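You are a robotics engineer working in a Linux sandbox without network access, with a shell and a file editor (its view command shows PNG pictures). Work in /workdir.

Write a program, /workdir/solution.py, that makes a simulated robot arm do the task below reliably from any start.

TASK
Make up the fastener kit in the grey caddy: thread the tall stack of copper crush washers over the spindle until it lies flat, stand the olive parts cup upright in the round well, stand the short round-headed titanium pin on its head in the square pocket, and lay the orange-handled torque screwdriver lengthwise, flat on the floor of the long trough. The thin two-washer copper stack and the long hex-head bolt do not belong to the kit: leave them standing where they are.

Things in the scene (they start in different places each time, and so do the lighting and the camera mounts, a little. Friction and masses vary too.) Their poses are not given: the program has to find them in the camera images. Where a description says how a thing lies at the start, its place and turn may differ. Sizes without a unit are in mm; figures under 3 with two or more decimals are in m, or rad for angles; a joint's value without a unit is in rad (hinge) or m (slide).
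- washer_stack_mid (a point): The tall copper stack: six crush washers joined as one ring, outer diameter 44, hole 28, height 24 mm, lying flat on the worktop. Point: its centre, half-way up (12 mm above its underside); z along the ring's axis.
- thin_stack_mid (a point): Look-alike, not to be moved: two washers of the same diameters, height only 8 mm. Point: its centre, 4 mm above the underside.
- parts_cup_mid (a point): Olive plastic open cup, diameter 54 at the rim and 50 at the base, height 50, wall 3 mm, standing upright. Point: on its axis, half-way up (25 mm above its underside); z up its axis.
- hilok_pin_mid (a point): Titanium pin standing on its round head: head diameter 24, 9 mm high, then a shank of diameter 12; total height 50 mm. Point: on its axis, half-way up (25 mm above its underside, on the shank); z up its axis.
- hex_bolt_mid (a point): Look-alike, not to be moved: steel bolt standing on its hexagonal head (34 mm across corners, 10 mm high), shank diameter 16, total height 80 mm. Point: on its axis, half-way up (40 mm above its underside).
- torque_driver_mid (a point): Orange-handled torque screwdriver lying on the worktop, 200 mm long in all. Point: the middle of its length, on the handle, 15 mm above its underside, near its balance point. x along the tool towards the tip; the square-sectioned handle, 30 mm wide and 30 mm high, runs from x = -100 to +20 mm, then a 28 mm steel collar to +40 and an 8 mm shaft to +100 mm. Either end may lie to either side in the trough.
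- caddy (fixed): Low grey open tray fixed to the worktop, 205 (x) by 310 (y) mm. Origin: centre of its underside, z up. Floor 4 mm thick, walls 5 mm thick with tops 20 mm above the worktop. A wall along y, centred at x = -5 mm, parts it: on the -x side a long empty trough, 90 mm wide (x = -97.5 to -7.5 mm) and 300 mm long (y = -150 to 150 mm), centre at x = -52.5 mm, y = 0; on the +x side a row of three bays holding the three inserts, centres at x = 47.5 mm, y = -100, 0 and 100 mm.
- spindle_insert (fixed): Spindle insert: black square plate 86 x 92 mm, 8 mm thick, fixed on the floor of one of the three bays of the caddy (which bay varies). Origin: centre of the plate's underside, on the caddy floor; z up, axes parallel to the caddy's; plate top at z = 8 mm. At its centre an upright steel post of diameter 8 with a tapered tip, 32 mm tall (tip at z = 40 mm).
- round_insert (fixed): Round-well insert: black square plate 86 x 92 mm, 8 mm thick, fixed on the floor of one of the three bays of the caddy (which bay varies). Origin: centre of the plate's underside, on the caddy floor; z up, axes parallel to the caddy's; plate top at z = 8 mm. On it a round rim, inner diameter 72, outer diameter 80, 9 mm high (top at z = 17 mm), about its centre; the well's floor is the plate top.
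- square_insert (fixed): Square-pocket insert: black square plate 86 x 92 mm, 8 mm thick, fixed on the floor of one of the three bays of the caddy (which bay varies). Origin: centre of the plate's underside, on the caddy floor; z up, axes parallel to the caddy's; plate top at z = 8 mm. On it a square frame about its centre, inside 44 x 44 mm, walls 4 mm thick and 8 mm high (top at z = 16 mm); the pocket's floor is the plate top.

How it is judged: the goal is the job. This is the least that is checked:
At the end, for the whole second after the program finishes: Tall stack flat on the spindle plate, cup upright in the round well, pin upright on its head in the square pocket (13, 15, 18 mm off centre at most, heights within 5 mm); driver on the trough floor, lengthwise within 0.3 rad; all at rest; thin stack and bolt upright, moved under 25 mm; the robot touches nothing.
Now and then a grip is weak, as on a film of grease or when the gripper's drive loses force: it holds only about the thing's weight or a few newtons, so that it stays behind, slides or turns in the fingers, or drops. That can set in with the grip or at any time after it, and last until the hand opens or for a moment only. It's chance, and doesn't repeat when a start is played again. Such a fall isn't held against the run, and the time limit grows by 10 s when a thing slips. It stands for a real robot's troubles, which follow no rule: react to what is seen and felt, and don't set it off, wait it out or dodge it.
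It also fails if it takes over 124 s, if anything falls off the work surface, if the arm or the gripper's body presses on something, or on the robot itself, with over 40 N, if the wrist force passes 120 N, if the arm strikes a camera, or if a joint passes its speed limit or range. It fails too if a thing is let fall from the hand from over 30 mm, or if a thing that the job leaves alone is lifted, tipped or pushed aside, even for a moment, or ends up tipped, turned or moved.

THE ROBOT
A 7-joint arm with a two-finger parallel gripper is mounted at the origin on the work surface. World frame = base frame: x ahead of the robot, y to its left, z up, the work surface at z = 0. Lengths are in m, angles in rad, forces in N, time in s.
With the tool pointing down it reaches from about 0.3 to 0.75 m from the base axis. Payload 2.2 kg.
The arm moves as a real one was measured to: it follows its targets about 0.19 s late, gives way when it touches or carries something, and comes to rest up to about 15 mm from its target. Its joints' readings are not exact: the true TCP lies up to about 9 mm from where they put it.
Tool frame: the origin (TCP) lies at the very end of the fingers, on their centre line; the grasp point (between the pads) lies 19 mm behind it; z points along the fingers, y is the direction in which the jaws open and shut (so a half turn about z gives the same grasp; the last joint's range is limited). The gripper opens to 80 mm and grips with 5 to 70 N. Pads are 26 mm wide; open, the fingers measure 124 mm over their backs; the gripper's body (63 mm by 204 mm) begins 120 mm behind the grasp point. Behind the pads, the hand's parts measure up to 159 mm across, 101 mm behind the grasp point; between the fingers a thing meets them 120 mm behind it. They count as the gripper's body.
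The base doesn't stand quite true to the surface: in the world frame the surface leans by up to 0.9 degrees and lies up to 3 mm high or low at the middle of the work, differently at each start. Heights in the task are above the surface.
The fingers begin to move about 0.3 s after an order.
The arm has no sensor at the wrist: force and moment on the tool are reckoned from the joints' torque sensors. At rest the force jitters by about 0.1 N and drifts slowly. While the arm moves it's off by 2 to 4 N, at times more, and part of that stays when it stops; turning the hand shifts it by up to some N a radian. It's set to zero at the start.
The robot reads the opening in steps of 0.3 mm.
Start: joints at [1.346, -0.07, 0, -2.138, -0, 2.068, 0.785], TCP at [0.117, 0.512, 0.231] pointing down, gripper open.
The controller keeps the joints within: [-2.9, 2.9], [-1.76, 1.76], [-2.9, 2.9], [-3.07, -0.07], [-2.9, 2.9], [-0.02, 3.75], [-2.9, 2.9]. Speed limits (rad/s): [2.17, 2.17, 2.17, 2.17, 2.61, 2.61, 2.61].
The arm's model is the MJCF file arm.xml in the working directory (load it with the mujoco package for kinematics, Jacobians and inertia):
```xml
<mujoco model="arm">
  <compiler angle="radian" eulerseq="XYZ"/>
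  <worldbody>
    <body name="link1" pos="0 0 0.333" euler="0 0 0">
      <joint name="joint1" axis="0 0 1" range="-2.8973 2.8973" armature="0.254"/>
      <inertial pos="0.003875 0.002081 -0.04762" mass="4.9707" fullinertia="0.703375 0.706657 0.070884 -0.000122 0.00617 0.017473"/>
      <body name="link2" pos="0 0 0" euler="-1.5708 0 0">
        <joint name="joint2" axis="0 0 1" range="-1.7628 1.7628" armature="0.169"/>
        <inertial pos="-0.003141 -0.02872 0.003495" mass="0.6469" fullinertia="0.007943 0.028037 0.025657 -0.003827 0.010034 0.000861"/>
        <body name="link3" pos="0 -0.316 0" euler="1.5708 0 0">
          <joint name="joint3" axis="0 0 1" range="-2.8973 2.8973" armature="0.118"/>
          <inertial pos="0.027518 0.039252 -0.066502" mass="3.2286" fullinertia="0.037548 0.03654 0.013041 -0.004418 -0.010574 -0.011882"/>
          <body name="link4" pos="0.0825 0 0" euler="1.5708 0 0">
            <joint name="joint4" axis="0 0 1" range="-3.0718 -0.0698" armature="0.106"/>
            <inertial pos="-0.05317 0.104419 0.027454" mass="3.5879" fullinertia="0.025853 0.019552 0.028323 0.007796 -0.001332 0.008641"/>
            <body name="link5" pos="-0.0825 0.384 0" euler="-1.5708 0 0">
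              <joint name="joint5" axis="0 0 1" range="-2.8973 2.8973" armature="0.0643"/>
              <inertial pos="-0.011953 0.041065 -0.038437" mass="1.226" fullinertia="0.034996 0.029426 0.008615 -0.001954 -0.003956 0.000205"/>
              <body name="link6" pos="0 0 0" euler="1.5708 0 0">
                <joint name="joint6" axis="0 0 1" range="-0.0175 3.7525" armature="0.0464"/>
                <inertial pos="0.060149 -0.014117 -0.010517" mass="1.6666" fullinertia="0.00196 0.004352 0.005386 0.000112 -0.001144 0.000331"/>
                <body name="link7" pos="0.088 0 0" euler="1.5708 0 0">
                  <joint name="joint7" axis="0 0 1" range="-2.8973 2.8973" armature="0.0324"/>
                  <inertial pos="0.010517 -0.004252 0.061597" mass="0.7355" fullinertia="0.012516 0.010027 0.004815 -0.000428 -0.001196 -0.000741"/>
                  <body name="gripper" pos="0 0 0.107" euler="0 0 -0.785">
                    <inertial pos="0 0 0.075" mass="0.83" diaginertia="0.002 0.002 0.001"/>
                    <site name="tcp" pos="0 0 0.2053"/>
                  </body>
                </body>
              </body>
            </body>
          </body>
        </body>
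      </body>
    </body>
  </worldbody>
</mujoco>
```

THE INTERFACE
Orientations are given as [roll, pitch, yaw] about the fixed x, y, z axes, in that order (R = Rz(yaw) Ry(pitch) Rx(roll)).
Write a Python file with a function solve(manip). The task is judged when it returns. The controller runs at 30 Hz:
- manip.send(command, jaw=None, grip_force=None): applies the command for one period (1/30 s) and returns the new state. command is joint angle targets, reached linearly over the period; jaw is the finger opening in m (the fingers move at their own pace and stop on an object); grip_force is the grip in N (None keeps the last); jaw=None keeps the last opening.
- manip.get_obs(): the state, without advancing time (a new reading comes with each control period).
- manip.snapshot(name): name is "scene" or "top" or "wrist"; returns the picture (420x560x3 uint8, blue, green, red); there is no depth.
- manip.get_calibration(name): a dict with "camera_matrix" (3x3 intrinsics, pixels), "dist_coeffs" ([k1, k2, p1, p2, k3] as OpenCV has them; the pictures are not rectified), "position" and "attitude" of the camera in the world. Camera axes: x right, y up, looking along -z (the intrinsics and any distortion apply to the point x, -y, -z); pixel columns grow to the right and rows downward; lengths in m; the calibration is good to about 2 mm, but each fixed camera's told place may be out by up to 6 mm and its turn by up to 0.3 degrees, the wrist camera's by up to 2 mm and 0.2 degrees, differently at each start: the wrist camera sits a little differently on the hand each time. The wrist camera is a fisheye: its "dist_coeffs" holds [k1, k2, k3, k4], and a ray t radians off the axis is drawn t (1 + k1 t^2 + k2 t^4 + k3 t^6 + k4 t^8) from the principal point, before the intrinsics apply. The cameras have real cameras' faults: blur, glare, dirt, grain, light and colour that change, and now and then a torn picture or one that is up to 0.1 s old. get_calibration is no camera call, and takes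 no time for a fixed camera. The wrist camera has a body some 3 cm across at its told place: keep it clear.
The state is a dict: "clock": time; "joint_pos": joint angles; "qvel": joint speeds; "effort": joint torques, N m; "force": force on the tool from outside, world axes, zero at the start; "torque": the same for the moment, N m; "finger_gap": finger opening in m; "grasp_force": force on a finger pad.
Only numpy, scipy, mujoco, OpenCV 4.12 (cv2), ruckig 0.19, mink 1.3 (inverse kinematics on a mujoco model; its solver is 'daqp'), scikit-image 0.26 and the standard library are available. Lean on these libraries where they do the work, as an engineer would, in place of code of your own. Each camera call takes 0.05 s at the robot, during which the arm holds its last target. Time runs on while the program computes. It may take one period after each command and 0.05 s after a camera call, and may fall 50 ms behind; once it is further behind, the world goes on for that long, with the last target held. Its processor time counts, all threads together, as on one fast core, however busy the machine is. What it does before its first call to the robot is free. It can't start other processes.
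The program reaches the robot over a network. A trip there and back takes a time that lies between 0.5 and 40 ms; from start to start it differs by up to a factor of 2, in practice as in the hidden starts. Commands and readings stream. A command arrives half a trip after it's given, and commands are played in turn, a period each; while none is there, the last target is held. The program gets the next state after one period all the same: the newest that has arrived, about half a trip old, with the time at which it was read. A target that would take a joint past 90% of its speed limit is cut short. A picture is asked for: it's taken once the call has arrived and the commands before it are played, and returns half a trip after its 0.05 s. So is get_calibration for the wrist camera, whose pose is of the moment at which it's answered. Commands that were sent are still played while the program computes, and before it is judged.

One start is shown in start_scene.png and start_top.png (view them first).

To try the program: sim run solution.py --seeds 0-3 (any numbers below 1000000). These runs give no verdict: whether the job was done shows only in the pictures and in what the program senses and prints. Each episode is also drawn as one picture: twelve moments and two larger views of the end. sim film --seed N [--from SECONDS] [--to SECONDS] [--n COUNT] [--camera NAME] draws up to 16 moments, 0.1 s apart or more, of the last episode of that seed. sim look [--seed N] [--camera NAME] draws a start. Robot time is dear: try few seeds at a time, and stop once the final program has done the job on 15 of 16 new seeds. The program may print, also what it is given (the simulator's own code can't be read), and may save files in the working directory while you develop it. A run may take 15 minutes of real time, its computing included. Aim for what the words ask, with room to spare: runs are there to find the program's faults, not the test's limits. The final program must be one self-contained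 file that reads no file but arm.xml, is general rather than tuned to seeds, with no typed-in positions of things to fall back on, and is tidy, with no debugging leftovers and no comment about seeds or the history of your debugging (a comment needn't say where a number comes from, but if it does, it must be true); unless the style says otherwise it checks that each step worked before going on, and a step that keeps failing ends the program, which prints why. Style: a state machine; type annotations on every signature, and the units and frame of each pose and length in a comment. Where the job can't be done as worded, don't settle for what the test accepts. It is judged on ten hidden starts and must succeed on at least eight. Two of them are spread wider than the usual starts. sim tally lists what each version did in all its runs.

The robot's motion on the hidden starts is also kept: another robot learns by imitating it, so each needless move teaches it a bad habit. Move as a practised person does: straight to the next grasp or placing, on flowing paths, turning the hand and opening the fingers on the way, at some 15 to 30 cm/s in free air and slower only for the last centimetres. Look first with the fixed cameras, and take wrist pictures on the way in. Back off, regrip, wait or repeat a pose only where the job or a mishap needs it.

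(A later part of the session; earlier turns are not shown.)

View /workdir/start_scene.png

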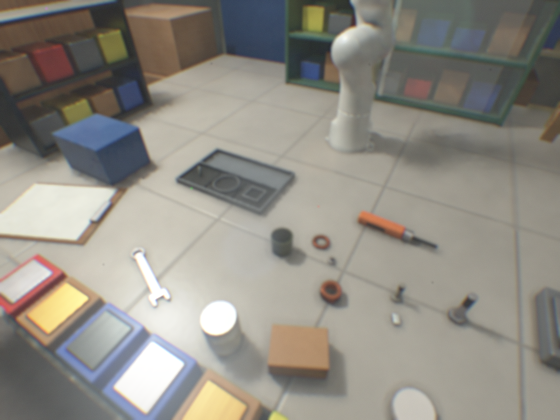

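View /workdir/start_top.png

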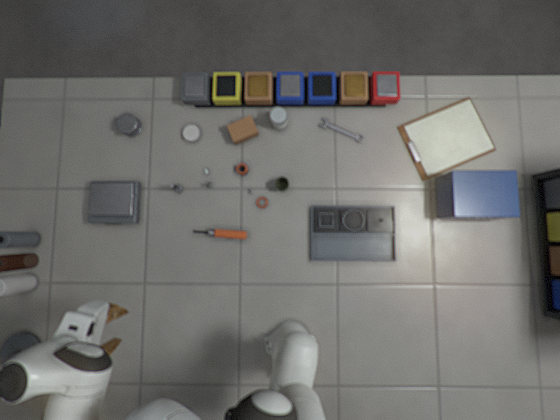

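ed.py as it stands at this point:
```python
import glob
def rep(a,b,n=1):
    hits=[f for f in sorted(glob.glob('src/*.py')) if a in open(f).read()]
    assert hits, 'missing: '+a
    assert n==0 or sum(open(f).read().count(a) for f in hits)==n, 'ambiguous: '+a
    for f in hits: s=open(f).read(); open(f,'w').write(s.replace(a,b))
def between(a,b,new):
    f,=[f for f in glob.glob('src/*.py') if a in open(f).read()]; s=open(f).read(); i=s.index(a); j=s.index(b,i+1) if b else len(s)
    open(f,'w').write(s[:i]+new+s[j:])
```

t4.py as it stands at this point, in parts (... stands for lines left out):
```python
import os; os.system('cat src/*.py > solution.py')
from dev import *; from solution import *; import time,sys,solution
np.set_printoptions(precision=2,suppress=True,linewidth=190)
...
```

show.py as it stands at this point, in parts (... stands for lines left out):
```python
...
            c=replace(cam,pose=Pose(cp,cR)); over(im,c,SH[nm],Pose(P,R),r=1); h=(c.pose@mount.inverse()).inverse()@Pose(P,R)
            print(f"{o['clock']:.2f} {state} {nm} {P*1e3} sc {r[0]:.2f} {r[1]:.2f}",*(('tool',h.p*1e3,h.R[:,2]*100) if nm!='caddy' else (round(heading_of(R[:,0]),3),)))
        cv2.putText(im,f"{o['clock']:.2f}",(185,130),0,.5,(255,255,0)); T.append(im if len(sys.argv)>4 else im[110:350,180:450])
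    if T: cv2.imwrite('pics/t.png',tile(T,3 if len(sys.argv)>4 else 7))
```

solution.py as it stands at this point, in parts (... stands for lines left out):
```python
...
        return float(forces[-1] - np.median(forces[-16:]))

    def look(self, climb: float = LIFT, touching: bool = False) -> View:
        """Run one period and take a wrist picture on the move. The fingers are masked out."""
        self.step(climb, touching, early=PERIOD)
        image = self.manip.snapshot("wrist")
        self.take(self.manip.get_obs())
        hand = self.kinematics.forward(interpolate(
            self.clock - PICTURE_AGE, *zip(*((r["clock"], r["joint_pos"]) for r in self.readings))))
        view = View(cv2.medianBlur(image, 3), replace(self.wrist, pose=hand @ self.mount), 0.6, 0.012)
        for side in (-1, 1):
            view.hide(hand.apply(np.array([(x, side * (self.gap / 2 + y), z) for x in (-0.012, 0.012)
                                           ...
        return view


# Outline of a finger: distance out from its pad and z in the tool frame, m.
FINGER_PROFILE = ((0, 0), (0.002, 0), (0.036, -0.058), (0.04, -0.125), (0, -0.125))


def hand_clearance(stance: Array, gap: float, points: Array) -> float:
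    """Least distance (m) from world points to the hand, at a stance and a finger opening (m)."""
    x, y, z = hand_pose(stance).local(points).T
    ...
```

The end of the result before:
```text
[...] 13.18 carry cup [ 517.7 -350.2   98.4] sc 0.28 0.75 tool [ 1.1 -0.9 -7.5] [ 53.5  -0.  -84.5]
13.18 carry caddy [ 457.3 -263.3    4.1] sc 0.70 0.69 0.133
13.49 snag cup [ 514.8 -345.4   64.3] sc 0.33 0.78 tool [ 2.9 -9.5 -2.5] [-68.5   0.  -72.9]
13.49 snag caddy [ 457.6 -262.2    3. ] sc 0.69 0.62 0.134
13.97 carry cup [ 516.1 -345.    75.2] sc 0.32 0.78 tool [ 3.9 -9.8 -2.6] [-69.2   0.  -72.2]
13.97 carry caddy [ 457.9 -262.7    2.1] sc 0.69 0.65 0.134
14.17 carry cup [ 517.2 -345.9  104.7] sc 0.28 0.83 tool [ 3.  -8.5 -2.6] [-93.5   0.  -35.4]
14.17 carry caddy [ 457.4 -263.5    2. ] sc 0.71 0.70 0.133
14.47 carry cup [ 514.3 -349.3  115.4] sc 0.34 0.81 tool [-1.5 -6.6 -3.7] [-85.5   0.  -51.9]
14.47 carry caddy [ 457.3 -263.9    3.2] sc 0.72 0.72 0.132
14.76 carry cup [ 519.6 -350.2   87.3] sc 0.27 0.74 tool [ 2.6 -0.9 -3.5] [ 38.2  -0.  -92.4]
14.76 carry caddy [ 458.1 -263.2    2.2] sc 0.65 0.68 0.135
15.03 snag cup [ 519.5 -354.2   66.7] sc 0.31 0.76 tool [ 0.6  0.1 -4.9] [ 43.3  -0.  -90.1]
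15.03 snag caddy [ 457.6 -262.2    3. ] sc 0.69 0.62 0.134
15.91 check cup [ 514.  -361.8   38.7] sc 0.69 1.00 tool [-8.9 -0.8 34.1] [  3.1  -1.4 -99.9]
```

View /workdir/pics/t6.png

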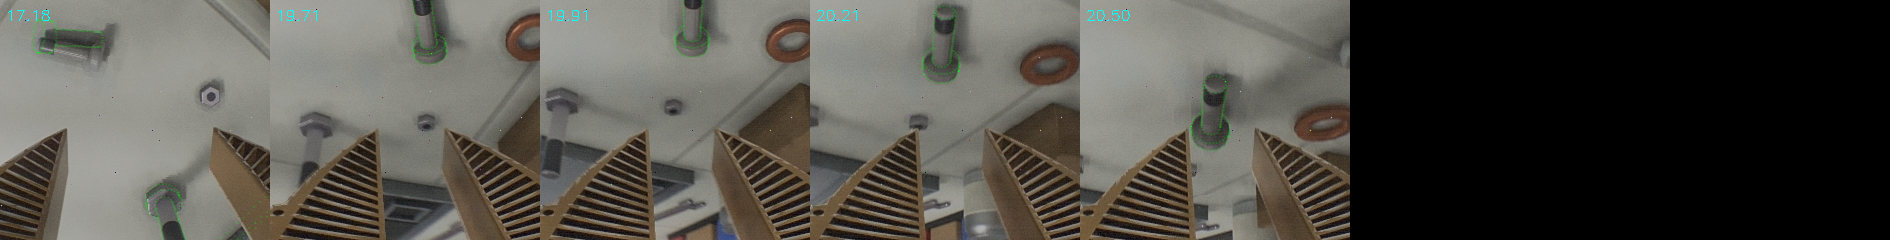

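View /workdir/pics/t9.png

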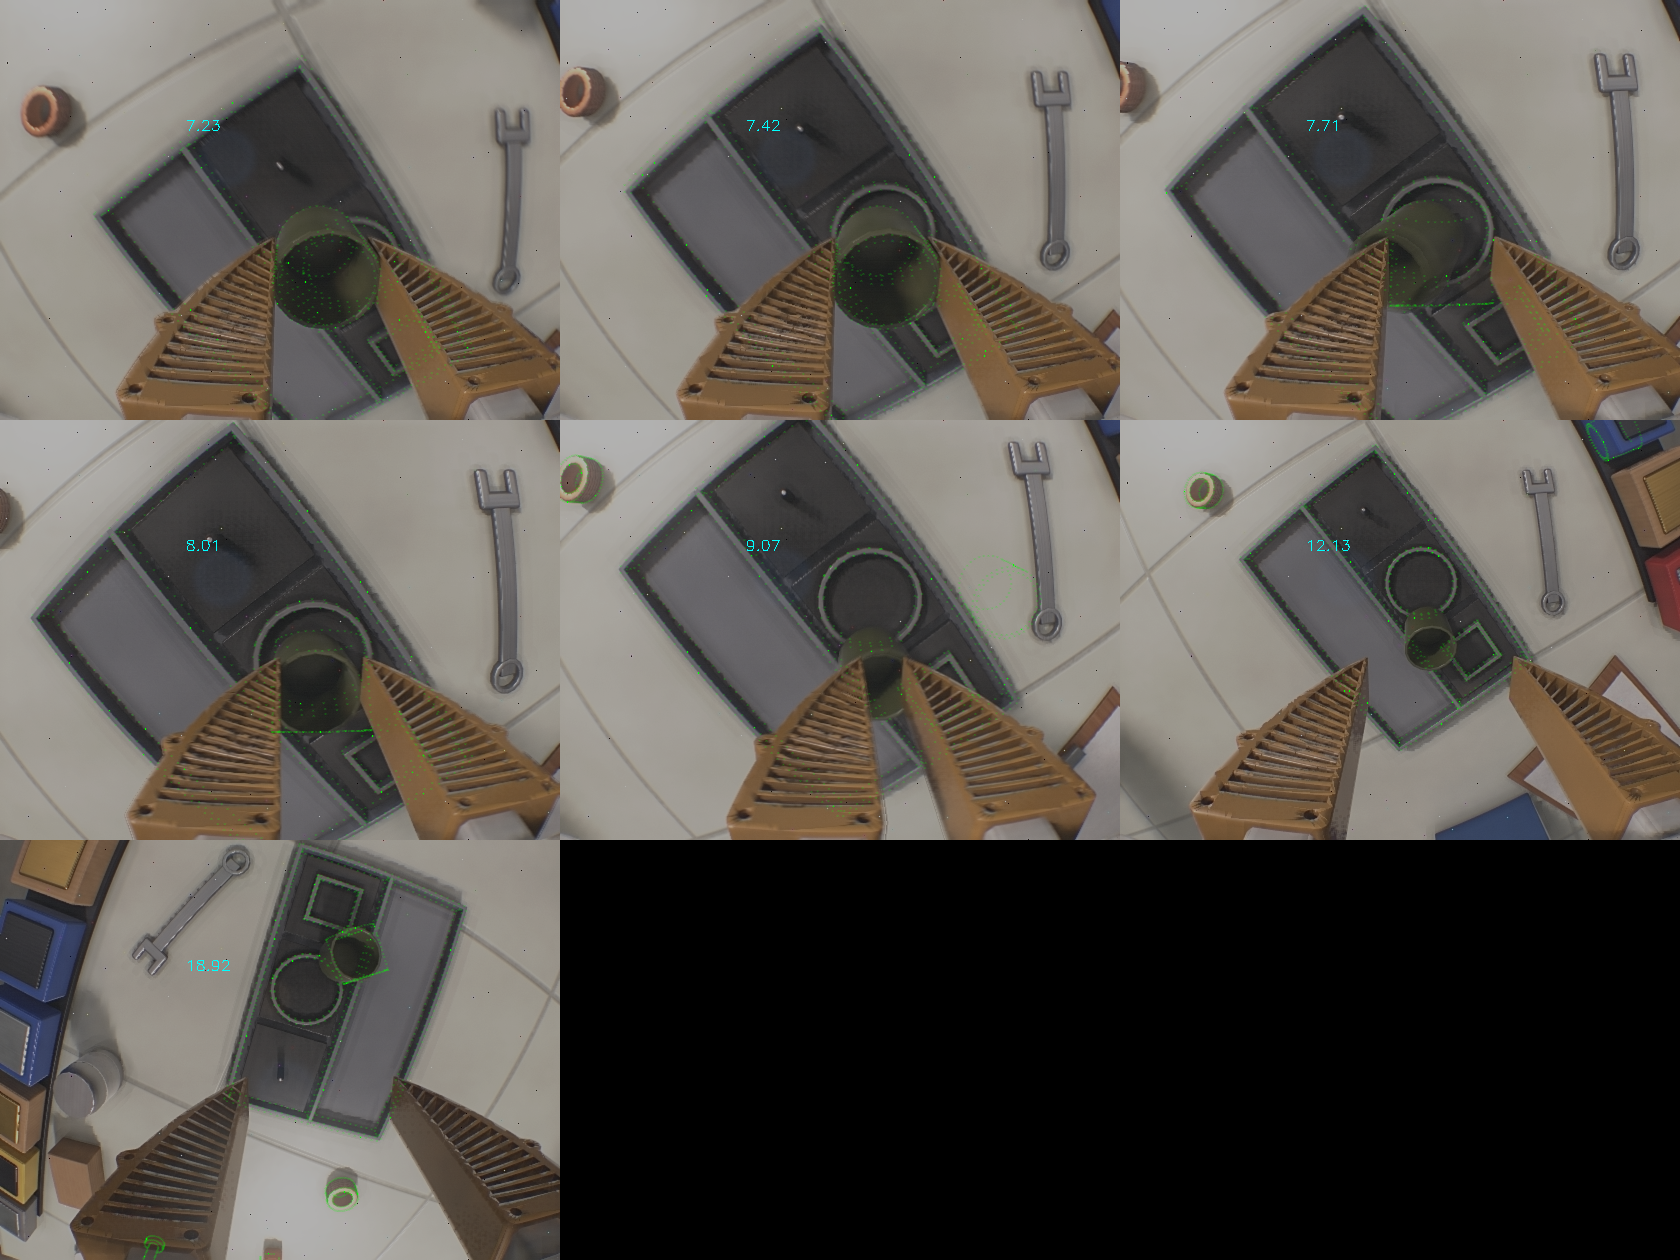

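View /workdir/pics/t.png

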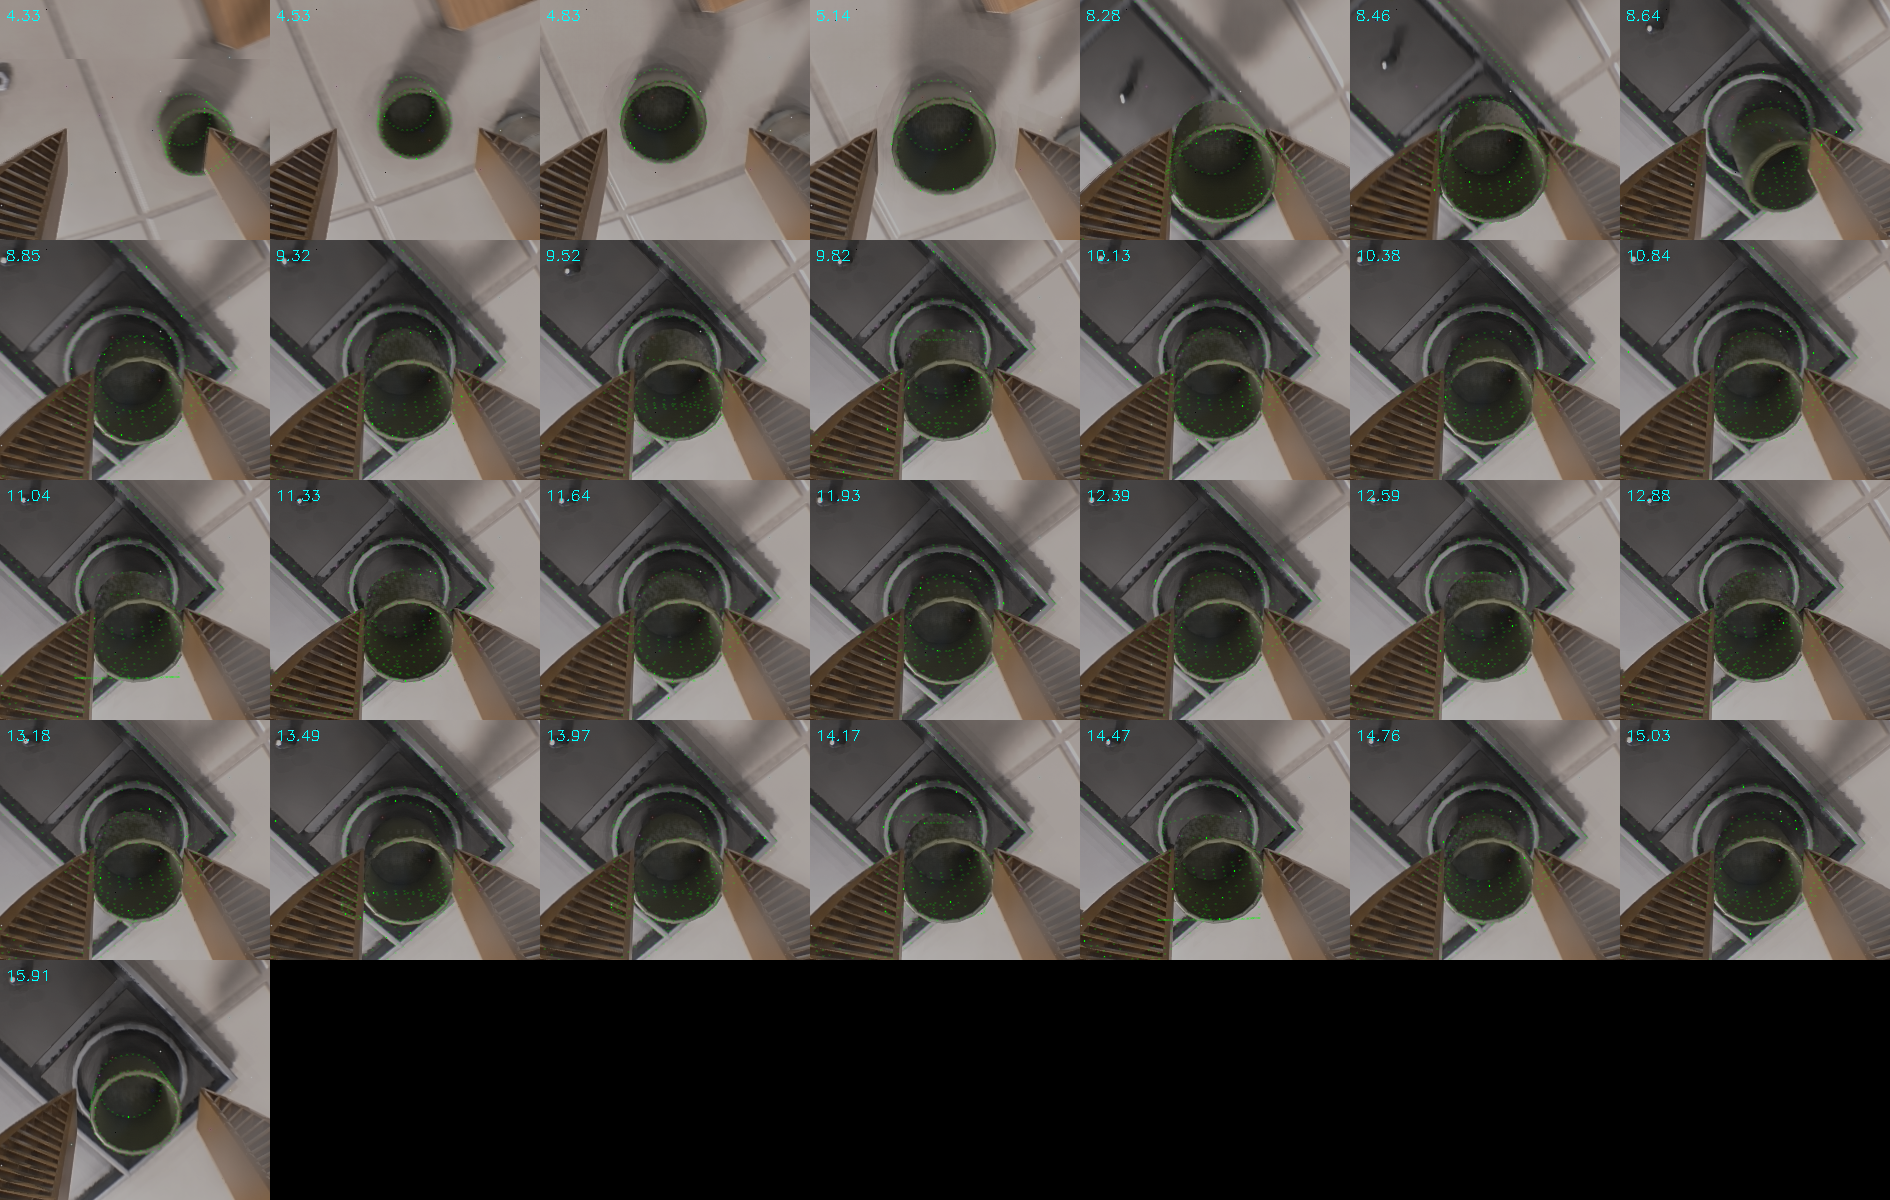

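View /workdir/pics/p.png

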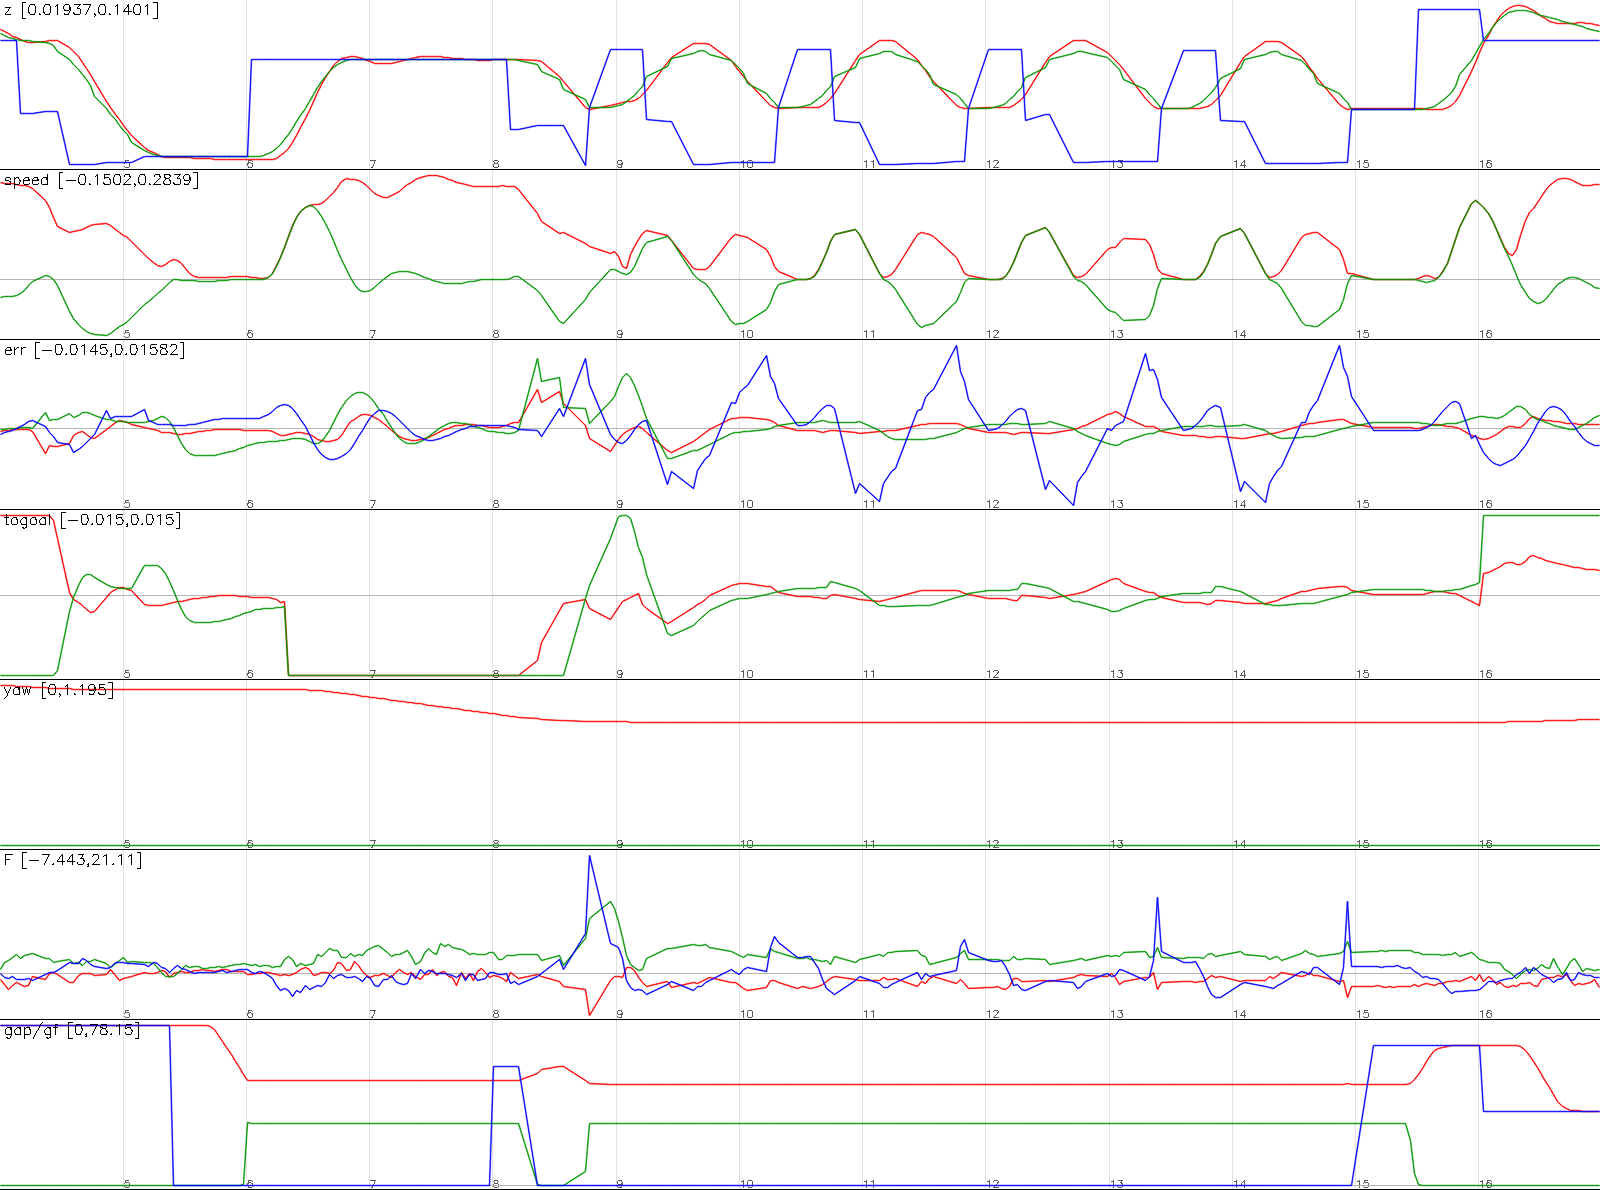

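```bash
cd /workdir; python show.py 6 23 26 | tail -7; python show.py 7 42 45 | tail -5; cat > replay.py <<'E'
import os; os.system('cat src/*.py > solution.py')
from show import *; import solution,time
PART={p.name.split()[-1]:p for p in KIT}
def rebuild(G,k):
    n,im,o=G['pics'][k]; cam=Camera.from_calibration(G['cal']['wrist'][0]); mount=Pose(*fk(G['cal']['wrist'][1]['joint_pos'])).inverse()@cam.pose
    R=[s[2] for s in G['steps'] if o['clock']-.5<s[2]['clock']<o['clock']]+[o]
    hand=Pose(*fk(interpolate(o['clock']-PICTURE_AGE,[r['clock'] for r in R],[r['joint_pos'] for r in R])))
    v=wrist_view(im,replace(cam,pose=hand@mount),hand,o['finger_gap'])
    e=[e for e in G['ev'] if e[0]<o['clock']][-1]
    L=Layout(Pose(*e[3]['caddy']),e[3]['votes'],{SH[n]:Pose(*e[3][n]) for n in SH},[],[])
    return v,hand,L,PART[e[2].split()[-1]],e[1],im.copy(),o['clock']
if __name__=='__main__':
  T=[]; fl=solution.fit_leaning
  def fl2(v,p,s): r=fl(v,p,s); print('     ',s.p*1e3,s.R[:,2]*100,'->',round(r[0],2),r[1].p*1e3,r[1].R[:,2]*100); return r
  if os.environ.get('V'): solution.fit_leaning=fl2
  for i in sys.argv[1:]:
    G=loadr(i)
    for k,p in enumerate(G['pics']):
        if p[0]!='wrist' or [e for e in G['ev'] if e[0]<p[2]['clock']][-1][1]!='search': continue
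        v,hand,L,part,st,im,t=rebuild(G,k); t0=time.process_time()
        s,pose=find_fallen(v,part,L,L.poses[part.shape].p,.13 if hand.p[2]<.18 else .3)
        print(i,round(t,1),part.name,round(s,2),pose.p*1e3,pose.R[:,2]*100,round(time.process_time()-t0,2)); over(im,v.camera,part.shape,pose,r=4); T+=[im,cv2.cvtColor((colour_match(v,part.shape)*255).astype(np.uint8),cv2.COLOR_GRAY2BGR)]; T[-1][...,2]=np.clip(np.linalg.norm(v.edges,axis=2)*200,0,255)
  cv2.imwrite('pics/t.png',cv2.resize(tile(T,4),None,fx=.85,fy=.85))
E
python - <<'E'
from ed import *
between("        view = View(cv2.medianBlur","# Outline of a finger",'''        return wrist_view(image, replace(self.wrist, pose=hand @ self.mount), hand, self.gap)


''')
rep("def hand_clearance",'''def wrist_view(image: Array, camera: Camera, hand: Pose, gap: float) -> View:
    """A wrist picture less its fingers, given the hand's world pose and opening (m)."""
    view = View(cv2.medianBlur(image, 3), camera, 0.6, 0.012)
    for side in (-1, 1):
        view.hide(hand.apply(np.array([(x, side * (gap / 2 + y), z) for x in (-0.012, 0.012)
                                       for y, z in FINGER_PROFILE])))
    return view


def hand_clearance''')
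rep(" on the move. The fingers are masked out."," on the move.")
E
V=1 python replay.py f6 f7 f8 f9 5
```

View /workdir/pics/t.png

```text

24.97 carry caddy [ 619.3 -160.    22.6] sc 0.26 0.14 -0.068
25.17 carry caddy [ 626.1 -166.7   21.7] sc 0.28 0.14 -0.074
25.36 carry caddy [ 619.7 -161.7    9.1] sc 0.35 0.17 -0.078
25.56 carry caddy [ 620.2 -160.9    5.4] sc 0.46 0.20 -0.074
25.75 carry caddy [ 621.1 -160.1    6.1] sc 0.56 0.25 -0.07
25.95 carry caddy [ 621.6 -159.6    5.2] sc 0.63 0.28 -0.067
44.10 carry caddy [ 501.9 -263.3    3.4] sc 0.41 0.19 -0.147
44.30 carry caddy [ 502.8 -262.3    3.4] sc 0.51 0.23 -0.143
44.50 carry caddy [ 503.5 -261.7    1.7] sc 0.59 0.25 -0.141
44.70 carry caddy [ 503.6 -261.6    0.7] sc 0.61 0.26 -0.14
44.88 carry caddy [ 503.5 -261.8    0.7] sc 0.61 0.26 -0.14
      [644.9 122.   30.1] [  0.   0. 100.] -> 0.27 [645.6 125.8  34.4] [-4.1 21.9 97.5]
      [622.4 227.   14.6] [-48.3  86.5 -14. ] -> 0.37 [611.4 235.6  20.7] [-43.1  87.5 -22.2]
      [622.4 227.   14.6] [-24.4  96.  -14. ] -> 0.26 [612.1 235.4  15.6] [-30.3  91.5 -26.5]
      [728.9 210.5  14.6] [ 98.9  -4.3 -14. ] -> 0.34 [731.4 211.5  22. ] [97.9 -0.3 20.2]
      [614.9 239.   14.6] [ 46.4 -87.5 -14. ] -> 0.32 [605.7 245.4  12.3] [ 38.3 -91.4 -13.6]
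f6 17.2 pin 0.47 [611.4 235.6  20.7] [-43.1  87.5 -22.2] 1.7
      [ 571.8 -102.6   27.2] [  0.   0. 100.] -> 0.2 [ 575.7 -102.4   25.4] [-4.5 -1.9 99.9]
      [ 574.8 -167.1   39.2] [  0.   0. 100.] -> 0.16 [ 574.9 -167.5   40.5] [ -2.2  -1.3 100. ]
      [ 480.3 -255.6   31.2] [  0.   0. 100.] -> 0.14 [ 481.3 -255.7   30.9] [ 2.5  3.3 99.9]
      [ 603.3 -170.1   23.7] [ 98.9  -4.3 -14. ] -> 0.28 [ 603.2 -170.2   29.7] [ 99.2 -12.4  -3. ]
      [ 564.3 -120.6   23.7] [ 50.1  85.4 -14. ] -> 0.5 [ 562.9 -120.6   18.2] [41.4 90.6 -8.6]
f7 17.9 pin 0.62 [ 562.9 -120.6   18.2] [41.4 90.6 -8.6] 2.74
      [413.3  23.3  17.2] [61.4 79.   0. ] -> 0.8 [414.3  21.8  15.1] [60.  80.   1.5]
      [368.3 -41.2  17.2] [-63.1 -77.6   0. ] -> 0.55 [367.2 -41.2  16.7] [-59.6 -80.3   0.2]
      [413.3  23.3  17.2] [50.6 86.2  0. ] -> 0.47 [410.8  24.1  18.6] [56.3 82.6  3.3]
      [371.3 -44.2  17.2] [-52.5 -85.1   0. ] -> 0.58 [368.1 -41.5  16.8] [-59.5 -80.3  -2. ]
      [411.8  26.3  17.2] [71.1 70.3  0. ] -> 0.43 [412.7  23.1  16.7] [65.2 75.8  1.3]
f7 26.8 driver 0.8 [414.3  21.8  15.1] [60.  80.   1.5] 6.4
      [497.5 -66.1  18. ] [  0.   0. 100.] -> 0.58 [497.  -69.3  10.4] [ 0.4  7.2 99.7]
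      [611.5  -0.1  28. ] [  1.1 100.    0. ] -> 0.63 [610.9  -0.9  27.6] [ 0.9 99.5  9.7]
      [496.  -63.1  28. ] [-48.7  87.3   0. ] -> 0.41 [493.4 -60.2  27. ] [-58.4  81.    5.4]
      [ 577.  -183.1   28. ] [100.   0.   0.] -> 0.55 [ 577.8 -193.5   27.7] [99.  12.3  6.8]
      [500.5 -63.1  28. ] [26.7 96.4  0. ] -> 0.26 [500.4 -61.   25. ] [26.6 96.2 -5.7]
f8 40.5 washer stack 0.63 [497.  -69.3  10.4] [ 0.4  7.2 99.7] 1.2
      [ 609.1 -195.8   42.8] [  0.   0. 100.] -> 0.22 [ 607.6 -197.5   43.7] [ 6.7  5.5 99.6]
      [ 577.6 -312.8   43.8] [ 95.4 -29.9   0. ] -> 0.37 [ 574.5 -320.6   46.8] [ 92.8 -37.1   2.1]
      [ 708.1 -306.8   31.8] [-100.     2.2    0. ] -> 0.45 [ 702.1 -304.1   36. ] [-97.8 -12.8 -16.7]
      [ 579.1 -308.3   43.8] [-96.1  27.8   0. ] -> 0.37 [ 576.2 -316.2   46. ] [-94.4  32.9   1.9]
      [ 696.1 -254.3   30.8] [  0.   0. 100.] -> 0.17 [ 696.2 -250.6   31.9] [-13.3  -3.2  99.1]
f9 9.1 cup 0.27 [ 702.1 -304.1   36. ] [-97.8 -12.8 -16.7] 3.4
      [ 579.1 -267.8   42.8] [  0.   0. 100.] -> 0.29 [ 583.8 -263.9   43.2] [ -9.9 -23.5  96.7]
      [ 889.6 -231.8   31.8] [ -3.2 -99.9   0. ] -> 0.39 [ 900.5 -231.    35.9] [ -3.8 -99.3  11.5]
      [ 904.6 -233.3   31.8] [  1.1 100.    0. ] -> 0.43 [ 903.4 -231.7   31.4] [  5.2  99.3 -10.5]
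      [ 579.1 -255.8   43.8] [-100.     2.2    0. ] -> 0.33 [ 579.  -255.4   46.4] [-98.7  -2.   15.7]
      [ 583.6 -255.8   43.8] [-96.1  27.8   0. ] -> 0.2 [ 580.  -270.2   48.1] [-96.2  26.7   5.8]
f9 12.1 cup 0.32 [ 583.8 -263.9   43.2] [ -9.9 -23.5  96.7] 7.89
      [ 577.6 -269.3   42.8] [  0.   0. 100.] -> 0.34 [ 577.8 -268.    36.3] [ 1.9 -6.6 99.8]
      [ 904.6 -164.3   31.8] [  1.1 100.    0. ] -> 0.38 [ 899.5 -166.    36. ] [ 1.6 99.1 13.2]
      [ 904.6 -164.3   31.8] [ -3.2 -99.9   0. ] -> 0.46 [ 925.  -166.9   39.5] [ -1.3 -99.1 -13.1]
      [820.6  11.2  30.8] [  0.   0. 100.] -> 0.29 [821.1   3.6  41.5] [-21.9  -9.5  97.1]
      [ 574.6 -269.3   43.8] [ 68.  -73.3   0. ] -> 0.19 [ 570.2 -267.5   39.2] [ 59.7 -80.2   0.7]
f9 18.9 cup 0.36 [ 577.8 -268.    36.3] [ 1.9 -6.6 99.8] 7.37
      [634.3 330.9  12.7] [  0.   0. 100.] -> 0.6 [634.6 329.4  22.2] [ -0.1   0.4 100. ]
      [646.3 329.4  22.7] [86.8 49.7  0. ] -> 0.4 [649.1 323.1  26.7] [87.8 47.9  1.8]
      [629.8 320.4  22.7] [50.6 86.2  0. ] -> 0.29 [634.1 327.   25.5] [48.8 87.3 -2.2]
      [643.3 330.9  22.7] [96.6 25.7  0. ] -> 0.36 [649.9 321.4  31.9] [88.7 46.2  1.2]
      [638.8 323.4  22.7] [-48.7  87.3   0. ] -> 0.29 [637.7 323.7  27.3] [-50.5  86.2   4.2]
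5 33.5 washer stack 0.64 [634.6 329.4  22.2] [ -0.1   0.4 100. ] 0.96
```

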